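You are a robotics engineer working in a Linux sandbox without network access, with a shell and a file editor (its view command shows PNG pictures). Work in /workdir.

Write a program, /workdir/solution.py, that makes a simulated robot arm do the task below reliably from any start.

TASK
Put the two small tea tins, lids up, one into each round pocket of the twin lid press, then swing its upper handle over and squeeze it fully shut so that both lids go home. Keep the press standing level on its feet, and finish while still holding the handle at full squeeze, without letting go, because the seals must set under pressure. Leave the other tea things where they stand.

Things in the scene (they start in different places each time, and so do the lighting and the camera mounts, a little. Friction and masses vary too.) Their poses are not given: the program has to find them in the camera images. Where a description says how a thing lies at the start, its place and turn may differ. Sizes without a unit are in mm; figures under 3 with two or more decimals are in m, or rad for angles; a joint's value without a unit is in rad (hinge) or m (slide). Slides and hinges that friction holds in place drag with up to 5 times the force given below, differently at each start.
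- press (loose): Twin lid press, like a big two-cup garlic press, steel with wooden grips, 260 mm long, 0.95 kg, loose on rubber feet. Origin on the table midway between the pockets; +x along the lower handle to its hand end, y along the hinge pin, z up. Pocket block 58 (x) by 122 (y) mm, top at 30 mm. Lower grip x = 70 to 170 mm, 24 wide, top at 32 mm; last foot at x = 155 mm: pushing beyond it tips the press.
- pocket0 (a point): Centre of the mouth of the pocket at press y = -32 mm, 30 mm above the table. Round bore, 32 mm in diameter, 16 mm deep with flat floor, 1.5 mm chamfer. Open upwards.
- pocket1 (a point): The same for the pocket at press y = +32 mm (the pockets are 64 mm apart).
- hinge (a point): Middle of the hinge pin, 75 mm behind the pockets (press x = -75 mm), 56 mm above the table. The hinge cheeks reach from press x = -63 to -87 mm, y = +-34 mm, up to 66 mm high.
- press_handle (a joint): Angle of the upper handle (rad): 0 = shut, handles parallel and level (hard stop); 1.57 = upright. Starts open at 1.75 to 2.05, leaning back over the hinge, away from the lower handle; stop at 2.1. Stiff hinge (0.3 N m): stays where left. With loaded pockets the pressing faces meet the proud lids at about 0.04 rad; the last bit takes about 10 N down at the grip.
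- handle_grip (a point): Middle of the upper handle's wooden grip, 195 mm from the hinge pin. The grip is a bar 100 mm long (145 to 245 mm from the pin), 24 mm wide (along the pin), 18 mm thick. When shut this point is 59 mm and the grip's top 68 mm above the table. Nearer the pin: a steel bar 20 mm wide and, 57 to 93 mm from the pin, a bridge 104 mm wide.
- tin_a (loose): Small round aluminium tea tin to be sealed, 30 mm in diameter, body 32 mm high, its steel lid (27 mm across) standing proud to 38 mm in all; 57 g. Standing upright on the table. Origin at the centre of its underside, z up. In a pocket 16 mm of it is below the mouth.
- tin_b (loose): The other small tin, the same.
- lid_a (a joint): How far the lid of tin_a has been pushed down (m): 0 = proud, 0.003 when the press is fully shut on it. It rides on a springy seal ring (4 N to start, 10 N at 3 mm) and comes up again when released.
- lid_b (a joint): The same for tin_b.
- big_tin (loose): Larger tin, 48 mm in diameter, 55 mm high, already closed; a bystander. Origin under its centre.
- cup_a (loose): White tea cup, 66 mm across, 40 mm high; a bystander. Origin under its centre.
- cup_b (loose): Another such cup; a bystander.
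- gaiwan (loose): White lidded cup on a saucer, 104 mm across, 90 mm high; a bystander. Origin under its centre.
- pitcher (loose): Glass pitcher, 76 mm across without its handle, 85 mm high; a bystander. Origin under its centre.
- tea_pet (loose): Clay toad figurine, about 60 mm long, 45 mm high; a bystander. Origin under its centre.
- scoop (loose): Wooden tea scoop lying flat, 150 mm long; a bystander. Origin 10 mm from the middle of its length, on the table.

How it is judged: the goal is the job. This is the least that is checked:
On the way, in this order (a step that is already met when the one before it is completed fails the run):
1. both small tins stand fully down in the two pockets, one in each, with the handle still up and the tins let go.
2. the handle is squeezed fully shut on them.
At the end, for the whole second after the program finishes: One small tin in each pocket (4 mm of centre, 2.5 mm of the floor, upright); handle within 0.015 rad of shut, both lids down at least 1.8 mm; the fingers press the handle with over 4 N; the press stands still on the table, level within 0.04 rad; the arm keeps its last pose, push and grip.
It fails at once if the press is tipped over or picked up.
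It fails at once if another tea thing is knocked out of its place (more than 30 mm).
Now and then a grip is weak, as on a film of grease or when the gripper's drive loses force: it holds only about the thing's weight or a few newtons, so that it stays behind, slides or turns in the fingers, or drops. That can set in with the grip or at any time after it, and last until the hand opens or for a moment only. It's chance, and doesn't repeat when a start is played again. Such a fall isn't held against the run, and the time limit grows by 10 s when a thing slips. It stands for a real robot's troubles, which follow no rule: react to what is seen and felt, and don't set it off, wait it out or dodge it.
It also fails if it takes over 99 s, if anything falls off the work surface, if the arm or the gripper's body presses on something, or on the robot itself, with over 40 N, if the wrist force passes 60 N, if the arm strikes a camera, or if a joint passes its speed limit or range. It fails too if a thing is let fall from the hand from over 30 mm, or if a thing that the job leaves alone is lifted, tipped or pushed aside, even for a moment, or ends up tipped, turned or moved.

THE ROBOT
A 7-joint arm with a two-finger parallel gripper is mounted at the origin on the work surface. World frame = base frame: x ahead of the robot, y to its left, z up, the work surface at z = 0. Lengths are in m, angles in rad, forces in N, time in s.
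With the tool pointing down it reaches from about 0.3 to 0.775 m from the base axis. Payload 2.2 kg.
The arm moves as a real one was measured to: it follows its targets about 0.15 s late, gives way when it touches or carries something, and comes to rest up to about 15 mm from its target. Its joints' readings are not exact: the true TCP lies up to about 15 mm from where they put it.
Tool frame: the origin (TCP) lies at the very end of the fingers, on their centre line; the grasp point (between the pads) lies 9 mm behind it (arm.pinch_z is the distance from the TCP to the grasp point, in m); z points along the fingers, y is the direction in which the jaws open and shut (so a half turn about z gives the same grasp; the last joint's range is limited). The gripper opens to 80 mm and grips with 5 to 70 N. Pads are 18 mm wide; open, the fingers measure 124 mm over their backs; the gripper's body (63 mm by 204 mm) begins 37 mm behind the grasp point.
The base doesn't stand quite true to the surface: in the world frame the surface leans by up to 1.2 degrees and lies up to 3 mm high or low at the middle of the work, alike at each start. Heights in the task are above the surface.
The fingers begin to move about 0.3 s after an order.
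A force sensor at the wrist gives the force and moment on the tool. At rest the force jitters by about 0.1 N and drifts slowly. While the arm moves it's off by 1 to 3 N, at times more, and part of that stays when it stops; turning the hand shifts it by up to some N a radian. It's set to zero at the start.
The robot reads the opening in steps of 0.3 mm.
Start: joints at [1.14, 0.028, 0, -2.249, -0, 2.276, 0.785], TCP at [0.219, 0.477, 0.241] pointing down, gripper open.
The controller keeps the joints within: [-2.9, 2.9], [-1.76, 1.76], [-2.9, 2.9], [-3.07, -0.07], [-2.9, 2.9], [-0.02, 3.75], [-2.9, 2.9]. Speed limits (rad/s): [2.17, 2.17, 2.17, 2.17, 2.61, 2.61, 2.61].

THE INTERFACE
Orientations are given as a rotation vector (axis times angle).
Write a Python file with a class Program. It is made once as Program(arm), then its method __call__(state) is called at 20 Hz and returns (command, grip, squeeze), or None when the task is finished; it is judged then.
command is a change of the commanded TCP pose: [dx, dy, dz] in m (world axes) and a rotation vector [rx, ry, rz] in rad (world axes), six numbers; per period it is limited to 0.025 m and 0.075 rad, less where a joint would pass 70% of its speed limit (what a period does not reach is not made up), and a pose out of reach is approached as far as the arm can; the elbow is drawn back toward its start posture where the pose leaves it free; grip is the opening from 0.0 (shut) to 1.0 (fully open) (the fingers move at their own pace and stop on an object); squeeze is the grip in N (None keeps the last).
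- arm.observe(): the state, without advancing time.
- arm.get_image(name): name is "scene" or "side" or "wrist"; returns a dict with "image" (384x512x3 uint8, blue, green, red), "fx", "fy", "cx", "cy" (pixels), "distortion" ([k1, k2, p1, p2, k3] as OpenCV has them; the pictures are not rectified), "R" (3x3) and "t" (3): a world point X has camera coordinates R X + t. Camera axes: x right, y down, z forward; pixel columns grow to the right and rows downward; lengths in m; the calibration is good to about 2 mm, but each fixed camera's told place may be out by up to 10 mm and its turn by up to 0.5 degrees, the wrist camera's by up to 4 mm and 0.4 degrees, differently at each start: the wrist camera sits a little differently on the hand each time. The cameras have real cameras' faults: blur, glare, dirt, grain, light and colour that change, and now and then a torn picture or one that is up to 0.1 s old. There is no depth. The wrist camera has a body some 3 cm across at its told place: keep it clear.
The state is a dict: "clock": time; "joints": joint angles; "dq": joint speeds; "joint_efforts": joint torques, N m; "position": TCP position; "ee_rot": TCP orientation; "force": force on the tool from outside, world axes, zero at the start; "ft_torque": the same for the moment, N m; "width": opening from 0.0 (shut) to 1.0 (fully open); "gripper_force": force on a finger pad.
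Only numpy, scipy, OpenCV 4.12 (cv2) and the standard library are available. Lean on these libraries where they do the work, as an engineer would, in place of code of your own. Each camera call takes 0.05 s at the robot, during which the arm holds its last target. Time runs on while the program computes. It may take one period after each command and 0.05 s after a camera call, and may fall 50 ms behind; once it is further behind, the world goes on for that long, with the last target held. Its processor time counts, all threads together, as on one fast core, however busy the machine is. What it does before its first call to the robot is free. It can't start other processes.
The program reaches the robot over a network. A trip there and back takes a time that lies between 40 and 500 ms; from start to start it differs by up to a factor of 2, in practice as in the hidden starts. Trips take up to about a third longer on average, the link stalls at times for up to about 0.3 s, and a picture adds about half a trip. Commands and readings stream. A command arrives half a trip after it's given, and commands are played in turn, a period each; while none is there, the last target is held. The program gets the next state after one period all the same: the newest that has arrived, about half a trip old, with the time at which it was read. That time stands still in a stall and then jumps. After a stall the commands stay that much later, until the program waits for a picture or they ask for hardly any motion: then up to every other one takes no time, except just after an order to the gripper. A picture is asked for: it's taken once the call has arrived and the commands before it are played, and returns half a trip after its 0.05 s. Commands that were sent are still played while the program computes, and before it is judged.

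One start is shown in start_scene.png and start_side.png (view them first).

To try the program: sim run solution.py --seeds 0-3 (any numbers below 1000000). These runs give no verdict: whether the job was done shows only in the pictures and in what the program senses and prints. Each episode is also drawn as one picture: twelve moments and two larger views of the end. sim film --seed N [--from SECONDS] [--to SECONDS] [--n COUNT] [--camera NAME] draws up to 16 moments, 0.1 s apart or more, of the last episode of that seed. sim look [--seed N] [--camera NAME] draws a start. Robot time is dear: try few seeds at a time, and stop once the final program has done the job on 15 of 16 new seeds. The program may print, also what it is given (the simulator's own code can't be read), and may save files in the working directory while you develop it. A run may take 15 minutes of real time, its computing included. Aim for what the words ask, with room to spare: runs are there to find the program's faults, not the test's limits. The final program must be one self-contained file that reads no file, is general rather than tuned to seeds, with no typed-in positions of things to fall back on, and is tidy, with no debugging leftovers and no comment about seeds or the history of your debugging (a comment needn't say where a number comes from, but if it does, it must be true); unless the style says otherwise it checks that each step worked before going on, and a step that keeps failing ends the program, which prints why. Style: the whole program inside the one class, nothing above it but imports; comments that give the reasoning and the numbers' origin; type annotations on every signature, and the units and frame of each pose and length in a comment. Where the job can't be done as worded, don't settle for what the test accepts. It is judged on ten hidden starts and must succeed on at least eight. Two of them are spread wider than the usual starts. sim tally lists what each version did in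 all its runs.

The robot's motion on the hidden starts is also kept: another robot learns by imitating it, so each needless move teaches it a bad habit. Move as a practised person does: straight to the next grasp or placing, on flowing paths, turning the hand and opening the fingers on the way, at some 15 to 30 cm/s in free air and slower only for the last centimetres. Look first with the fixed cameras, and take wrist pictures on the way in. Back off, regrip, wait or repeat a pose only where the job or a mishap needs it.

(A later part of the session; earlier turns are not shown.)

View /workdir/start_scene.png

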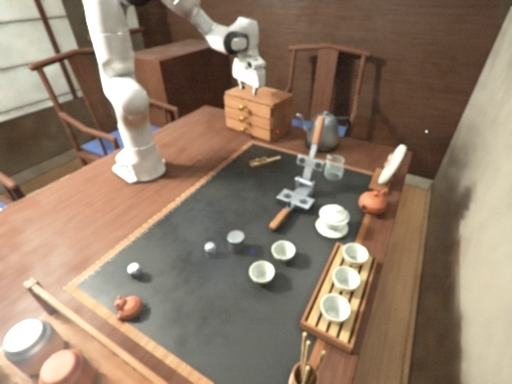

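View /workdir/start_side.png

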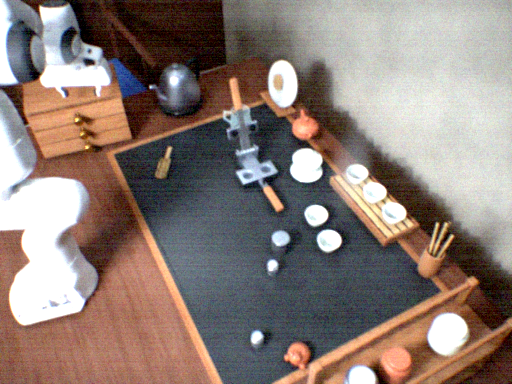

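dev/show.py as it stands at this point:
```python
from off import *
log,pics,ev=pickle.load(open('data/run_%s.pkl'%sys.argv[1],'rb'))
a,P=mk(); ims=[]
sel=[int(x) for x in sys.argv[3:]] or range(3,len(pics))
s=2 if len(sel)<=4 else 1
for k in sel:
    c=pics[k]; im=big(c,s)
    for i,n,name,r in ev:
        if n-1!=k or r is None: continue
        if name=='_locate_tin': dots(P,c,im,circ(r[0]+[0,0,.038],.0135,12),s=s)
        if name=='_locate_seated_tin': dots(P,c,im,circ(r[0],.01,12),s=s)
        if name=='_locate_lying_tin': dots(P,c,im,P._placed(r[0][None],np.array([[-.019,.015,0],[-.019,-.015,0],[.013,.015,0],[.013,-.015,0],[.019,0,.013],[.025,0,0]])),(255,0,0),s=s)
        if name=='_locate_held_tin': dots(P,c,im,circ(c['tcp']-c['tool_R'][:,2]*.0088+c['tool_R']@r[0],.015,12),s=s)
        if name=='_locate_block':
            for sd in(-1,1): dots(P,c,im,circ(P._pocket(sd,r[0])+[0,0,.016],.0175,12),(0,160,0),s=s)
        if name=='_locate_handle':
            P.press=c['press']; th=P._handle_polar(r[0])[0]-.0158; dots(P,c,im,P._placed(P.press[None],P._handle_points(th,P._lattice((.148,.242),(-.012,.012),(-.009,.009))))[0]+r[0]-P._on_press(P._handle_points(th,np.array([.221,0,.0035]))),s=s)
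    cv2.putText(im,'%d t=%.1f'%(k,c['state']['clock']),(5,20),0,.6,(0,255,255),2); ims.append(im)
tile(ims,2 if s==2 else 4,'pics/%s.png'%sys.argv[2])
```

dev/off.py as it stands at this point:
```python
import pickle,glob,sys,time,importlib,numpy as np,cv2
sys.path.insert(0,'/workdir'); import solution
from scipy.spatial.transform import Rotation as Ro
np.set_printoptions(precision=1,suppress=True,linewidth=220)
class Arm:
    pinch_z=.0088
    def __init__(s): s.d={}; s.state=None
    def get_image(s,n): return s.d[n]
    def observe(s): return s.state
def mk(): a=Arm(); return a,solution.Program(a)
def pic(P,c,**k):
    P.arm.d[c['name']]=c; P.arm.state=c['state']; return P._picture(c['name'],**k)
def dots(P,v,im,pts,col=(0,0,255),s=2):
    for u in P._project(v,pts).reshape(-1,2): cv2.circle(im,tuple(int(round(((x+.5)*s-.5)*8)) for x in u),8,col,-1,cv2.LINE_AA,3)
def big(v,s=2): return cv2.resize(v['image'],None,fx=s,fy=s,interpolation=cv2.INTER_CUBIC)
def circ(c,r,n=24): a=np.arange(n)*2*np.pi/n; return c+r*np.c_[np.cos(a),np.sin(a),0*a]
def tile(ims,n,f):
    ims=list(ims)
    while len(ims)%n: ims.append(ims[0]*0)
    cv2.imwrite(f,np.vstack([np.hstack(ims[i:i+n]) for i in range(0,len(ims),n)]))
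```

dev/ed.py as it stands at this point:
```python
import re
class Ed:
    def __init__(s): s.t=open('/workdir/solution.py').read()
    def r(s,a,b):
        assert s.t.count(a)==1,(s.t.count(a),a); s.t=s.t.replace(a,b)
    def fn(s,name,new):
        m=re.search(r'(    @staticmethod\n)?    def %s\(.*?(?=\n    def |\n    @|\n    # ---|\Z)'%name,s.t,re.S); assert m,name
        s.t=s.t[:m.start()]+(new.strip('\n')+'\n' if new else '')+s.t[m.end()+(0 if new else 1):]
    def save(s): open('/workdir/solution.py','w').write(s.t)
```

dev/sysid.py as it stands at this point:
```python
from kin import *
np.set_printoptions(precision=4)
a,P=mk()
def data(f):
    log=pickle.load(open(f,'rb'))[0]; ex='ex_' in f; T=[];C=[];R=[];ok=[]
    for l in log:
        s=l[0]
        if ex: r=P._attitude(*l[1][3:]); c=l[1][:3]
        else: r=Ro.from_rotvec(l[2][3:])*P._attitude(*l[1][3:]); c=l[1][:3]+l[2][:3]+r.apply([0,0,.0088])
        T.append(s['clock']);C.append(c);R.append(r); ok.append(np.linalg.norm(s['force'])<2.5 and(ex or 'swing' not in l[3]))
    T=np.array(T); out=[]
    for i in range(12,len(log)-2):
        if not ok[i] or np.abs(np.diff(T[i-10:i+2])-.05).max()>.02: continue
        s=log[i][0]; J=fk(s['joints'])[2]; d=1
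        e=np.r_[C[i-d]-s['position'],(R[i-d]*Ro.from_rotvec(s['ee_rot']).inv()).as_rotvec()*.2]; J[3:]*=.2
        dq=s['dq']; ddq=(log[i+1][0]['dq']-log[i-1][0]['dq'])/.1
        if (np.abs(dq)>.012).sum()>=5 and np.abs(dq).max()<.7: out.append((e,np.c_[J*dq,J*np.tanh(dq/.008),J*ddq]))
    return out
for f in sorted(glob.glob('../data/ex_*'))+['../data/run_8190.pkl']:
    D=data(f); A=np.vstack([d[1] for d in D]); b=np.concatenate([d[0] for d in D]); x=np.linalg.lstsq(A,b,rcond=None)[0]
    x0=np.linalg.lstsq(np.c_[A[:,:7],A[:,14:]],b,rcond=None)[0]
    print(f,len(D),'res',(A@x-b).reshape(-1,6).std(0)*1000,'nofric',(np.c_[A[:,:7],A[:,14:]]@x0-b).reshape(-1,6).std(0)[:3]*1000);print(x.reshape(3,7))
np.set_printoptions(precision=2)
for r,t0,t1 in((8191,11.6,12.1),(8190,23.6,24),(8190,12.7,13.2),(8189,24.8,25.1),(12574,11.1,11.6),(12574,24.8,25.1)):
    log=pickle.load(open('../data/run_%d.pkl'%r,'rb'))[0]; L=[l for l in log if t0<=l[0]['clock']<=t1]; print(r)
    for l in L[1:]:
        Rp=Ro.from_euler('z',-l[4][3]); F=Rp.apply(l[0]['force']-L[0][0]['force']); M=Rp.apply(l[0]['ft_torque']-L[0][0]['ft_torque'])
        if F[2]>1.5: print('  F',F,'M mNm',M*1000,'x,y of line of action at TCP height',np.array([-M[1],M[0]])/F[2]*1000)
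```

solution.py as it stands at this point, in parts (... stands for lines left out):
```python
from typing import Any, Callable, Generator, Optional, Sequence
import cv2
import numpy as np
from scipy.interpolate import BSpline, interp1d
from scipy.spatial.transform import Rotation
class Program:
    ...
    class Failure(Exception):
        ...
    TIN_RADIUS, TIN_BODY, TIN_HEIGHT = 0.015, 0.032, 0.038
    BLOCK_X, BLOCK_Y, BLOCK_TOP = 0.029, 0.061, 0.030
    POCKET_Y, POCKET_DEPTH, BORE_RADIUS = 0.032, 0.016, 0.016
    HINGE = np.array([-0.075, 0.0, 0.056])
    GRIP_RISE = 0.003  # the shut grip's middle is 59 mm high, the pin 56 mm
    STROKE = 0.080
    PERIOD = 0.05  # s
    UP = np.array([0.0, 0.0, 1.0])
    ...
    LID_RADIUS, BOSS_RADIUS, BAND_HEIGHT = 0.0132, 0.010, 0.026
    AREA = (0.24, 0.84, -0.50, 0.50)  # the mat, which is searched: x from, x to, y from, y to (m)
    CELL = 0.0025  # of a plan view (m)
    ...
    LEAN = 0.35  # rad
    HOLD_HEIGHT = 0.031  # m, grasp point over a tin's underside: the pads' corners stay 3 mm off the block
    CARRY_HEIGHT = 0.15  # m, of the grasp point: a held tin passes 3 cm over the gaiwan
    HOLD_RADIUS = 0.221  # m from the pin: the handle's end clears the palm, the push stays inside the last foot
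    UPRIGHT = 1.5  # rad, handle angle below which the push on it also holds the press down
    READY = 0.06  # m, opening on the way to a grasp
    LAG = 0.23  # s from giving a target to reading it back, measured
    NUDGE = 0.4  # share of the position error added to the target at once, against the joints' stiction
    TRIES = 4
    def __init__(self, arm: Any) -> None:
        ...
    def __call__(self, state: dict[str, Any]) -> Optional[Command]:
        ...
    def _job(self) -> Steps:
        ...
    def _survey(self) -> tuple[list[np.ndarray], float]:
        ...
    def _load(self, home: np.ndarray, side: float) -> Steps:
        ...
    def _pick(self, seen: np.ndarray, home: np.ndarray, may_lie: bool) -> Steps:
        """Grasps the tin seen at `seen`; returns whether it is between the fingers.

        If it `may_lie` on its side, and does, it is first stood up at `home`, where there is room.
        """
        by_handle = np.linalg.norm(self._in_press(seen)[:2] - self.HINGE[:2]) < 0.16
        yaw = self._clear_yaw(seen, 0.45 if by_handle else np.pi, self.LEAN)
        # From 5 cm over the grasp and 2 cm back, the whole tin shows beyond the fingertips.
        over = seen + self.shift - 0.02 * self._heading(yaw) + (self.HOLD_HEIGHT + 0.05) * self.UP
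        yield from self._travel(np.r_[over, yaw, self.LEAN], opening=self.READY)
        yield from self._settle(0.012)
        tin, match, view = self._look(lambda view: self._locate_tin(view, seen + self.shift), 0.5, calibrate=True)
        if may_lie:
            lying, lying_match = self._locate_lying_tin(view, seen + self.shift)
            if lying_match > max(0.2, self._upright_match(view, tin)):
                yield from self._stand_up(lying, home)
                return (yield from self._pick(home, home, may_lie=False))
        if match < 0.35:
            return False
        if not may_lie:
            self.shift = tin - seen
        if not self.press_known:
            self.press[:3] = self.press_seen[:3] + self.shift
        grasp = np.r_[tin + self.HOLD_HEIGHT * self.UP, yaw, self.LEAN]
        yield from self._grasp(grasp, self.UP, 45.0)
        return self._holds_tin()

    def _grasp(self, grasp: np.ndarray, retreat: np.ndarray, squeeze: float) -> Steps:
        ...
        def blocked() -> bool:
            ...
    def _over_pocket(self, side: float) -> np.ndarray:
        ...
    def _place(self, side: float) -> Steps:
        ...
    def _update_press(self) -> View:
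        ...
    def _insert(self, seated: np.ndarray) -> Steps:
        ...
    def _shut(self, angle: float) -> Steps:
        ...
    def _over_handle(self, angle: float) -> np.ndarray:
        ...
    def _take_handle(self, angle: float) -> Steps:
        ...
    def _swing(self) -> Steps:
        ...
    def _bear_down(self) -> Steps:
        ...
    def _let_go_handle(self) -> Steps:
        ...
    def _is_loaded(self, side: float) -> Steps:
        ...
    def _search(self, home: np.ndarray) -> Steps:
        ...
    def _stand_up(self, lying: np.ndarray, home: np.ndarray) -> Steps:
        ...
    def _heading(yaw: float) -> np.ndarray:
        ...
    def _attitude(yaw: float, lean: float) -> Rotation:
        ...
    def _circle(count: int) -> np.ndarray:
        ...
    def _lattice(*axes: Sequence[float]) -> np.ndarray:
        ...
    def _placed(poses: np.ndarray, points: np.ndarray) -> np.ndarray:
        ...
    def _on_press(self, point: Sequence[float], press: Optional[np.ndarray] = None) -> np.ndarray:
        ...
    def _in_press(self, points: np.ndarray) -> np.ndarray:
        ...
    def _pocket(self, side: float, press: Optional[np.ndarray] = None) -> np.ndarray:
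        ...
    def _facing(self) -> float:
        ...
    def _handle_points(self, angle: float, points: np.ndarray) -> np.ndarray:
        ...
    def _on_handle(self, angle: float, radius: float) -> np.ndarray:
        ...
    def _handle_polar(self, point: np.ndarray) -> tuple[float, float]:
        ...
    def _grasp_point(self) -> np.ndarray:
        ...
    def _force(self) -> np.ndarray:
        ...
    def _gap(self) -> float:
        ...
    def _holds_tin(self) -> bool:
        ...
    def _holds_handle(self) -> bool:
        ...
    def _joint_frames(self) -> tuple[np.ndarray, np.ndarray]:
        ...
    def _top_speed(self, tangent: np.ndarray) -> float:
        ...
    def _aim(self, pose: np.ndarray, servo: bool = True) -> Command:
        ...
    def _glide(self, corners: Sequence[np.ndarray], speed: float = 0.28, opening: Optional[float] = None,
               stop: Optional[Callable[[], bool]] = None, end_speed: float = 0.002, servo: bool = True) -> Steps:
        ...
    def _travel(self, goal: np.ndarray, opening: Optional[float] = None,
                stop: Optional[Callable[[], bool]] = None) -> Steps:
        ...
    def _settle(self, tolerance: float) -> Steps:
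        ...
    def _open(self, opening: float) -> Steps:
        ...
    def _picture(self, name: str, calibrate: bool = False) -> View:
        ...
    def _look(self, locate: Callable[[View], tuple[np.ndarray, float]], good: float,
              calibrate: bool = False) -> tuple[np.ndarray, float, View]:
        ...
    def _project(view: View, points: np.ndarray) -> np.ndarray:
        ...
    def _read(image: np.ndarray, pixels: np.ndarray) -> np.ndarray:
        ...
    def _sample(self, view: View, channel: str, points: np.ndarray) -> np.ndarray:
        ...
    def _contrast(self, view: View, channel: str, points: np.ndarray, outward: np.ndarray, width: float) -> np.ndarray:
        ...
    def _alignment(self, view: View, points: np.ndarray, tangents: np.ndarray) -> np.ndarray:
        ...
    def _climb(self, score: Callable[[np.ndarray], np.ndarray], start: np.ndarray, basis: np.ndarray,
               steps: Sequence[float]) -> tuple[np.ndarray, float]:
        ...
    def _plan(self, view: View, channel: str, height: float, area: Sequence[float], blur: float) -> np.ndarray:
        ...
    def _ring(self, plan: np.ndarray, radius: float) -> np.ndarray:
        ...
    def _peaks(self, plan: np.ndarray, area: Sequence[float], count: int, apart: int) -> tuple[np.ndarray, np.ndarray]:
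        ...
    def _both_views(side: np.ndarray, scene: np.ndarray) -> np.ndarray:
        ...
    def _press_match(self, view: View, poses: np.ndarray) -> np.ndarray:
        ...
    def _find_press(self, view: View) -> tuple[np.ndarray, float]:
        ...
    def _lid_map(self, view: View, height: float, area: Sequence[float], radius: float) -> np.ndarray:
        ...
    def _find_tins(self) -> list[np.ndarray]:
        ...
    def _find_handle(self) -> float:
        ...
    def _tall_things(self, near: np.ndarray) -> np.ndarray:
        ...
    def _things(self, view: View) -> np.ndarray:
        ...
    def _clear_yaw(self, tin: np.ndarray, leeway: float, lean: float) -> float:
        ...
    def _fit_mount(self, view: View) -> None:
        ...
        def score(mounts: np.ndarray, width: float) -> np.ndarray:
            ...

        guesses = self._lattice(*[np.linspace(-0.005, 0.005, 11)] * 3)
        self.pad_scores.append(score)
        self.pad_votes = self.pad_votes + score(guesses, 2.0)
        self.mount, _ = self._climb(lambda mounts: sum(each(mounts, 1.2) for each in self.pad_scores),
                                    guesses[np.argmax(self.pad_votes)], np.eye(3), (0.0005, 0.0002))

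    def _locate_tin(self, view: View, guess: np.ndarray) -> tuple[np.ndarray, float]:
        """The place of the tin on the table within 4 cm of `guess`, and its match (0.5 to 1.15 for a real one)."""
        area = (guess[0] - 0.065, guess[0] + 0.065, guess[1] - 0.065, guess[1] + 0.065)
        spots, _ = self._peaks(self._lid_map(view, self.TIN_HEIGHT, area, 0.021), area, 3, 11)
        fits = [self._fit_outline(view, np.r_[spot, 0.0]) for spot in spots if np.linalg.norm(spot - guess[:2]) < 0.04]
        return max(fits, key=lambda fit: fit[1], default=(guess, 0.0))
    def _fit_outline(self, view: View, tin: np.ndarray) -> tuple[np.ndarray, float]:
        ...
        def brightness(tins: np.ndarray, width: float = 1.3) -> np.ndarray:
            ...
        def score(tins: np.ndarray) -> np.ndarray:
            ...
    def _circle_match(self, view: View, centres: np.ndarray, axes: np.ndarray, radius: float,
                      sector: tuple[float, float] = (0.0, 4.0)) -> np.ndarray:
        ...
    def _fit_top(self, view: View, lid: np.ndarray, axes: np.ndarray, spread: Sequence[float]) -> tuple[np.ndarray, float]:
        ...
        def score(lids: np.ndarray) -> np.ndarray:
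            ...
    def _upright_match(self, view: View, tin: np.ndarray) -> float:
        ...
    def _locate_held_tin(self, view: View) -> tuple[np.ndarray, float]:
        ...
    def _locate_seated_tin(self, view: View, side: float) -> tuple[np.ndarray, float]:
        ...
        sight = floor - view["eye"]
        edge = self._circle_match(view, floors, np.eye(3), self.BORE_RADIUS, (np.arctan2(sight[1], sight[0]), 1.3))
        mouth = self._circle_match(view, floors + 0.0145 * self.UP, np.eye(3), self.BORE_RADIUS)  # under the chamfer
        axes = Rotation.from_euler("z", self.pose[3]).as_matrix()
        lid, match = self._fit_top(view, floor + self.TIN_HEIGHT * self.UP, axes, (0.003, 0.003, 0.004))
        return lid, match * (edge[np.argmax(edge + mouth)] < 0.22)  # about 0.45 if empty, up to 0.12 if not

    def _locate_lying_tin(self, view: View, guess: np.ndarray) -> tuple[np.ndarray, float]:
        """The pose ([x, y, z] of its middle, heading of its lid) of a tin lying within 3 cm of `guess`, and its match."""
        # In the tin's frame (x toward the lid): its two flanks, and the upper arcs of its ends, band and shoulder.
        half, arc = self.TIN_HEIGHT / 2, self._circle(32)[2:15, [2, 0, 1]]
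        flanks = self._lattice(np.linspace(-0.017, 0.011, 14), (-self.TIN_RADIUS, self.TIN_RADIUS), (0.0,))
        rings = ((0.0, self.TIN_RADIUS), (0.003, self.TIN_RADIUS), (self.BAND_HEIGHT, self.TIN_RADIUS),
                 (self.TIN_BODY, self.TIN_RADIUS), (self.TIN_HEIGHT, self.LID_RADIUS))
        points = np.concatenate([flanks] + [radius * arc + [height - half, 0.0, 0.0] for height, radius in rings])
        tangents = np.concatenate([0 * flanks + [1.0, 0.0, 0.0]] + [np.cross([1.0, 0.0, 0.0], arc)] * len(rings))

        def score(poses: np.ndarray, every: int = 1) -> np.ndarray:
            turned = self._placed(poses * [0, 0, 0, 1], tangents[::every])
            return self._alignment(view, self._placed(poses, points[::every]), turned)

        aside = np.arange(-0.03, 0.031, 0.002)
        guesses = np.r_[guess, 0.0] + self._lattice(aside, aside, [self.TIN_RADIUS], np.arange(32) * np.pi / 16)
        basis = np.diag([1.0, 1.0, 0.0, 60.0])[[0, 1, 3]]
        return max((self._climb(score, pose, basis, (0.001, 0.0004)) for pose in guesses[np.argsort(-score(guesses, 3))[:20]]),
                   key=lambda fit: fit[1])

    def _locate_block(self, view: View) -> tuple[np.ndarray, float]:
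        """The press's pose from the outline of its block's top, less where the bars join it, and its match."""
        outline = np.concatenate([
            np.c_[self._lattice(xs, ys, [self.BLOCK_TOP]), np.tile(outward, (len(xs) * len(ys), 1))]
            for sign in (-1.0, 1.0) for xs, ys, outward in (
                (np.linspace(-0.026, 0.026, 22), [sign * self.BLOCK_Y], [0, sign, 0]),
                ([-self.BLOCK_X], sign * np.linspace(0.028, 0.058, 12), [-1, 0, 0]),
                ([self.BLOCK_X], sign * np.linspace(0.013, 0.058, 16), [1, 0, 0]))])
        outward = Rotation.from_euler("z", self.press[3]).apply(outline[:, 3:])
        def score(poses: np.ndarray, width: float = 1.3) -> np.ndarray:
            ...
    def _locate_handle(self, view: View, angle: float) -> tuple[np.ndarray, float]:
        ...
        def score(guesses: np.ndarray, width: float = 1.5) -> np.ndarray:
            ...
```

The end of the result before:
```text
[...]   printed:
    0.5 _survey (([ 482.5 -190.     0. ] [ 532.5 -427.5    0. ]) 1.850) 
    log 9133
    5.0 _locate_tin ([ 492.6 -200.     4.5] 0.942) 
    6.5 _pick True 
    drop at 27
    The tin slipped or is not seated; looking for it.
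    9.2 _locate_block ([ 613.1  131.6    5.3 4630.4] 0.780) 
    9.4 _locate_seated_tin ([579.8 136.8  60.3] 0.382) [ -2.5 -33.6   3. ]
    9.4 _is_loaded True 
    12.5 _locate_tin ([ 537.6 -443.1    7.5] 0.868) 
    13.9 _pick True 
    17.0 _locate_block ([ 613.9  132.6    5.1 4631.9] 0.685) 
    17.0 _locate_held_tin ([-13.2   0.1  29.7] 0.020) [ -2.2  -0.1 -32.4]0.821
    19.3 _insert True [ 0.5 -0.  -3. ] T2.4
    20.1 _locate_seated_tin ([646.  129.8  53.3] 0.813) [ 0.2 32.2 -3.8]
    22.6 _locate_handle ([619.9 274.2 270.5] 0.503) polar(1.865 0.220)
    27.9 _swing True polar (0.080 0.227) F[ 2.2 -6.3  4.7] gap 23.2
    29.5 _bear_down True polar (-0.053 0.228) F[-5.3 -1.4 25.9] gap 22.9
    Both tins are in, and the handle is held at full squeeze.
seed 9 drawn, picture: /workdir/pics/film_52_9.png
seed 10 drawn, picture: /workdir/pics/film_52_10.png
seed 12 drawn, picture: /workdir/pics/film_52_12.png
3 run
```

```bash
cd /workdir; python3 dev/show.py 9132 a 4 8 9 10 12 13 16 17; python3 dev/show.py 9131 b 4 8 9 10 11 14 15 16; python3 dev/show.py 9133 c 4 5 7 9; python3 -c "
import cv2,numpy as np
cv2.imwrite('pics/a.png',np.vstack([cv2.imread('pics/a.png'),cv2.imread('pics/b.png')]))"
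```

View /workdir/pics/a.png

View /workdir/pics/c.png

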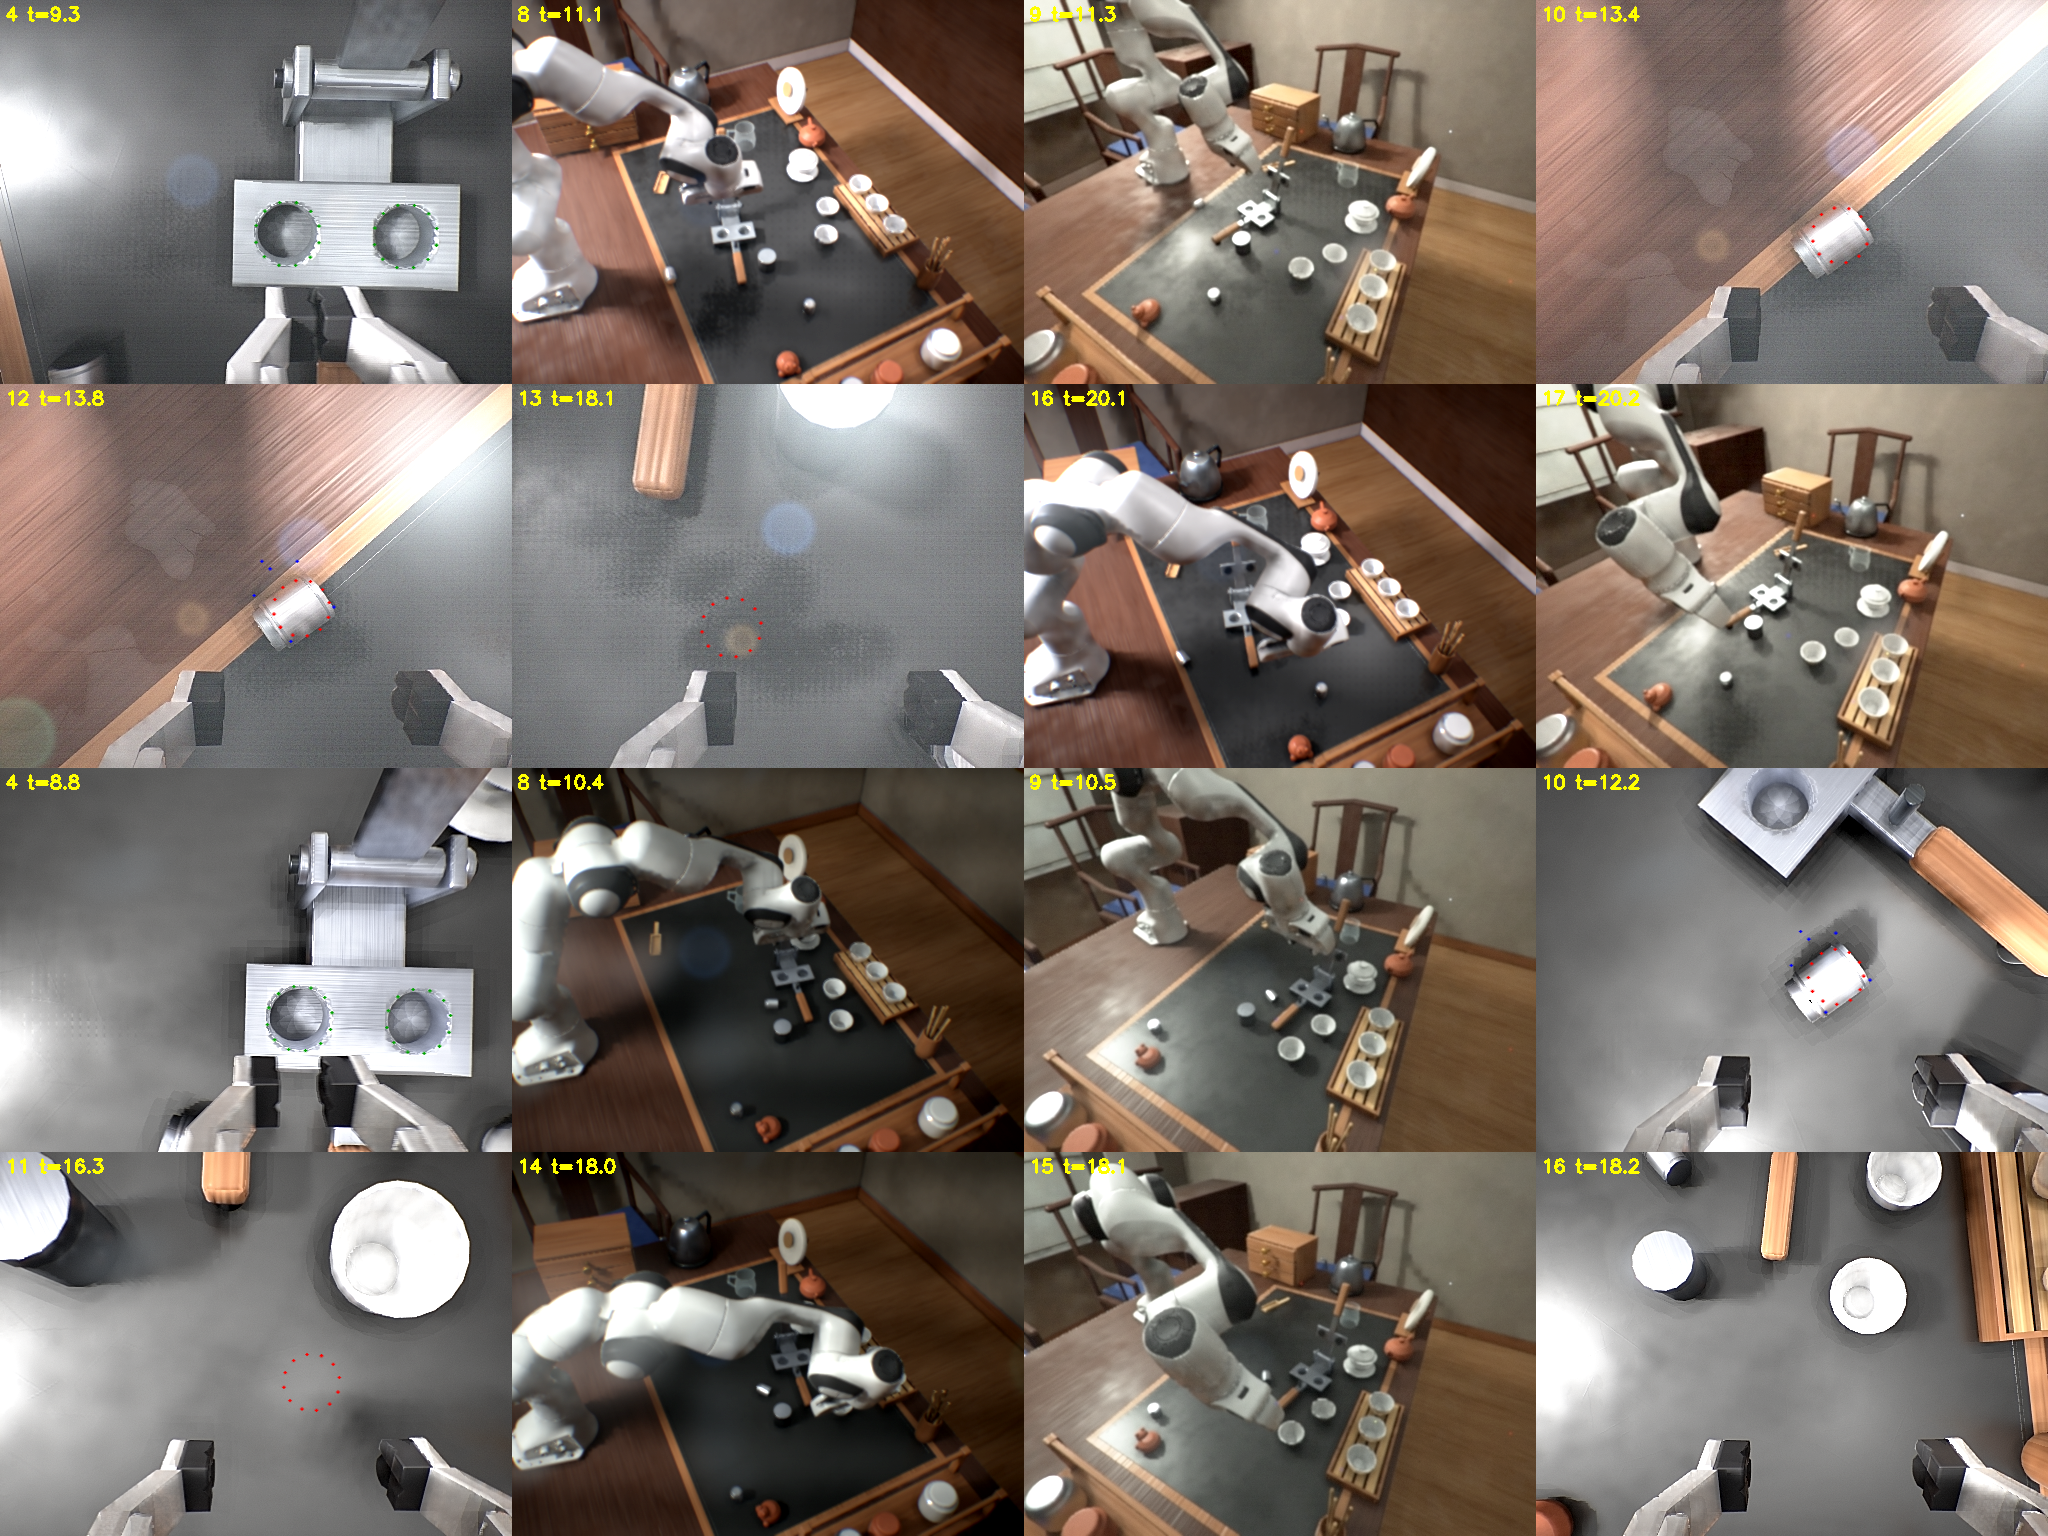

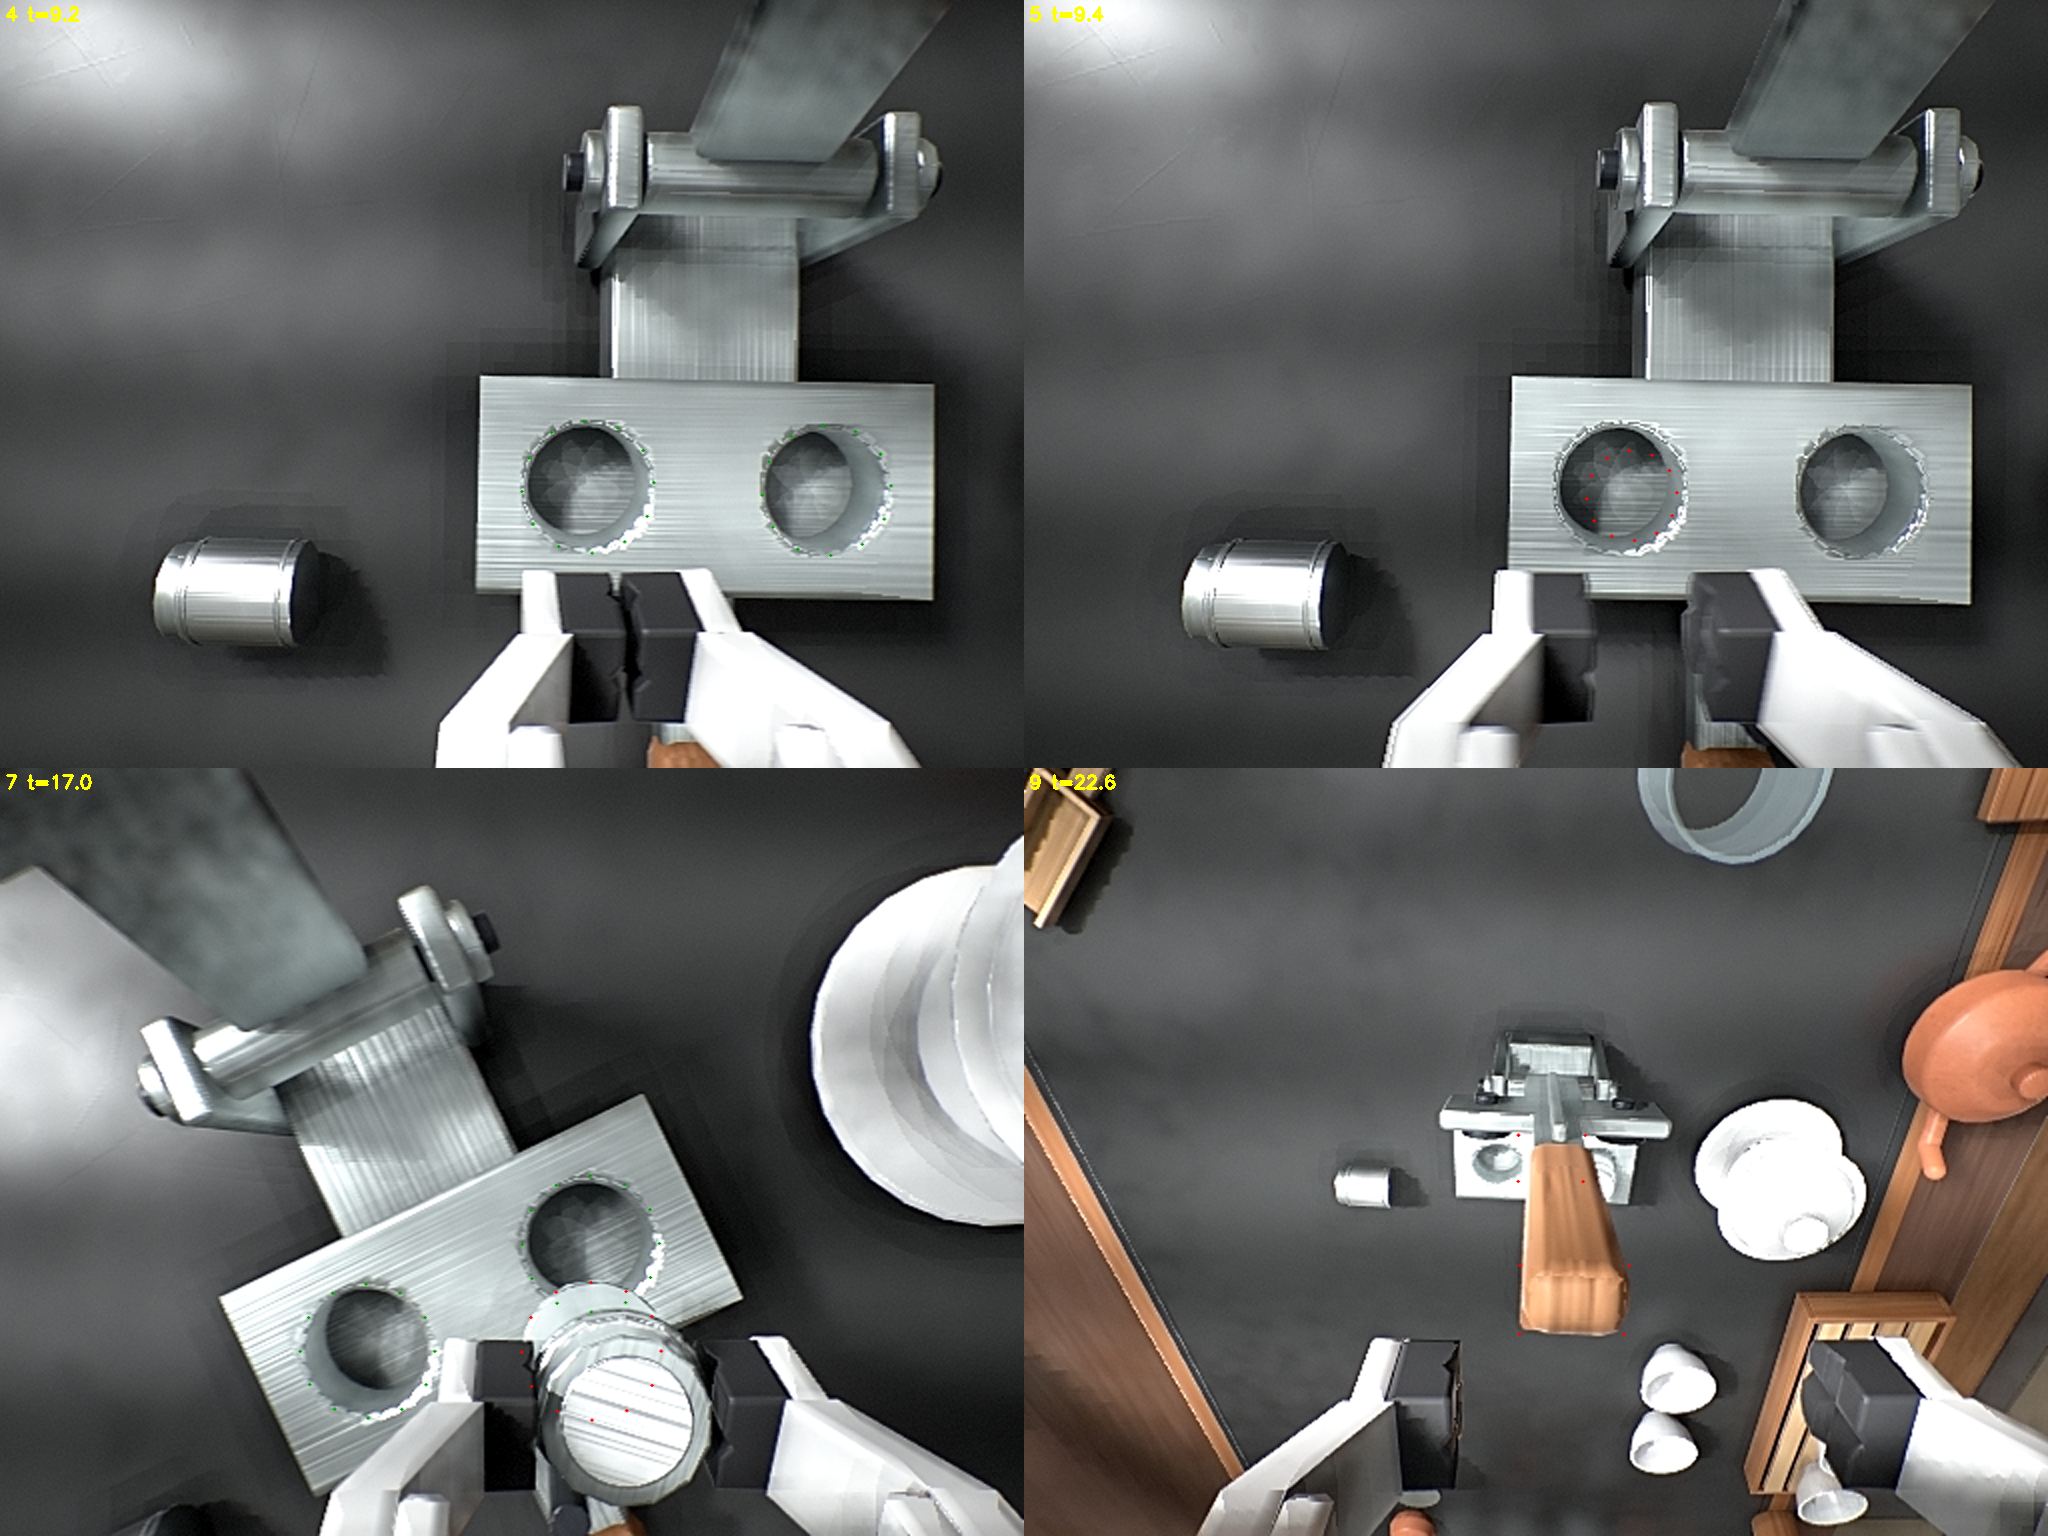

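```bash
cd /workdir; cat > dev/t9.py <<'E'
from off import *
def load(P,c):
    P.arm.d['side']=c; P.arm.state=c['state']; return P._picture('side')
cases=[(9132,10,(298,240)),(9132,12,(295,228)),(9131,10,(295,213)),(9133,4,(118,296)),(9133,5,(120,297)),(1312,10,(130,172)),(1313,10,(158,215))]
stand=[(1311,6),(1311,3),(1312,6),(1313,6),(1313,3),(4615,6),(28813,6),(12574,3)]
def get():
    for pid,k,u in cases:
        log,pics,ev=pickle.load(open('data/run_%d.pkl'%pid,'rb')); a,P=mk(); c=pics[k]; v=load(P,c)
        K=np.array([[c['fx'],0,c['cx']],[0,c['fy'],c['cy']],[0,0,1]]); x=cv2.undistortPoints(np.array([[u]],float),K,np.array(c['distortion']))[0,0]
        d=v['R'].T@np.r_[x,1]; g=v['eye']+d*(.018-v['eye'][2])/d[2]
        yield P,c,v,g*[1,1,0],u
    for pid,k in stand:
        log,pics,ev=pickle.load(open('data/run_%d.pkl'%pid,'rb')); a,P=mk(); c=pics[k]; v=load(P,c)
        r=[e[3] for e in ev if e[2]=='_locate_tin' and e[1]==k+1][0]; g=(r[0] if isinstance(r,tuple) else r)*[1,1,0]
        yield P,c,v,g,tuple(P._project(v,g+[0,0,.03]))
if __name__=='__main__':
  ims=[]
  for P,c,v,g,u in get():
    t=time.process_time(); p,m=P._locate_lying_tin(v,g+[.008,-.011,0]); t=time.process_time()-t
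    tin,tm=P._locate_tin(v,g); um=P._upright_match(v,tin)
    S=400/160; im=cv2.resize(cv2.getRectSubPix(c['image'],(160,160),(float(u[0]),float(u[1]))),(400,400),interpolation=cv2.INTER_CUBIC)
    arc=P._circle(16)[0:9,[2,0,1]]
    pts=np.concatenate([r*arc+[h-.019,0,0] for h,r in((0,.015),(.026,.015),(.032,.015),(.038,.0132))]+[[[.026,0,0]]])
    for q in P._project(v,P._placed(p[None],pts)[0]): cv2.circle(im,tuple(((q-u+80)*S).round().astype(int).tolist()),2,(0,0,255),-1)
    cv2.putText(im,'ly %.2f z%.0f st %.2f up %.2f t%.2f'%(m,p[2]*1e3,tm,um,t),(3,16),0,.55,(0,255,255),2); ims.append(im)
  tile(ims,5,'pics/a.png')
E
cat > /tmp/e.py <<'E'
import sys; sys.path.insert(0,'dev')
from ed import Ed
e=Ed()
e.fn('_locate_lying_tin','''
    def _locate_lying_tin(self, view: View, guess: np.ndarray) -> tuple[np.ndarray, float]:
        """The pose ([x, y, z] of its middle, heading of its lid) of a tin lying within 3 cm of `guess`, and its match."""
        def score(poses: np.ndarray, count: int = 12) -> np.ndarray:
            """The alignment of the flanks of body and lid, and of the near arcs of foot, band, shoulder and lid."""
            axis = np.c_[np.cos(poses[:, 3]), np.sin(poses[:, 3]), 0 * poses[:, 3]][:, None]
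            aside = np.cross(axis, (view["eye"] - poses[:, :3])[:, None])
            aside /= np.linalg.norm(aside, axis=-1, keepdims=True)
            foot, share = poses[:, None, :3] - 0.5 * self.TIN_HEIGHT * axis, np.linspace(0.08, 0.92, count)[:, None]
            arc = np.cos(np.pi * share) * aside + np.sin(np.pi * share) * np.cross(aside, axis)
            matches = [weight * self._alignment(view, foot + (low + share * (high - low)) * axis + sign * radius * aside, axis)
                       for sign in (-1, 1) for low, high, radius, weight in (
                           (0.0, self.TIN_BODY, self.TIN_RADIUS, 1.0), (self.TIN_BODY, self.TIN_HEIGHT, self.LID_RADIUS, 0.5))]
            matches += [weight * self._alignment(view, foot + height * axis + radius * arc, np.cross(axis, arc))
                        for height, radius, weight in ((0.0, self.TIN_RADIUS, 1.0), (0.028, self.TIN_RADIUS, 0.5),
                                                       (self.TIN_BODY, self.TIN_RADIUS, 0.5), (self.TIN_HEIGHT, self.LID_RADIUS, 1.0))]
            return sum(matches) / 6.0

        aside = np.arange(-0.03, 0.031, 0.002)
        guesses = np.r_[guess[:2], 0.003, 0.0] + self._lattice(aside, aside, [self.TIN_RADIUS], np.arange(32) * np.pi / 16)
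        basis = np.diag([1.0, 1.0, 3.0, 60.0])
        return max((self._climb(score, pose, basis, (0.001, 0.0004)) for pose in guesses[np.argsort(-score(guesses, 4))[:20]]),
                   key=lambda fit: fit[1])
''')
e.save()
E
python3 /tmp/e.py; python3 dev/t9.py
```

View /workdir/pics/a.png

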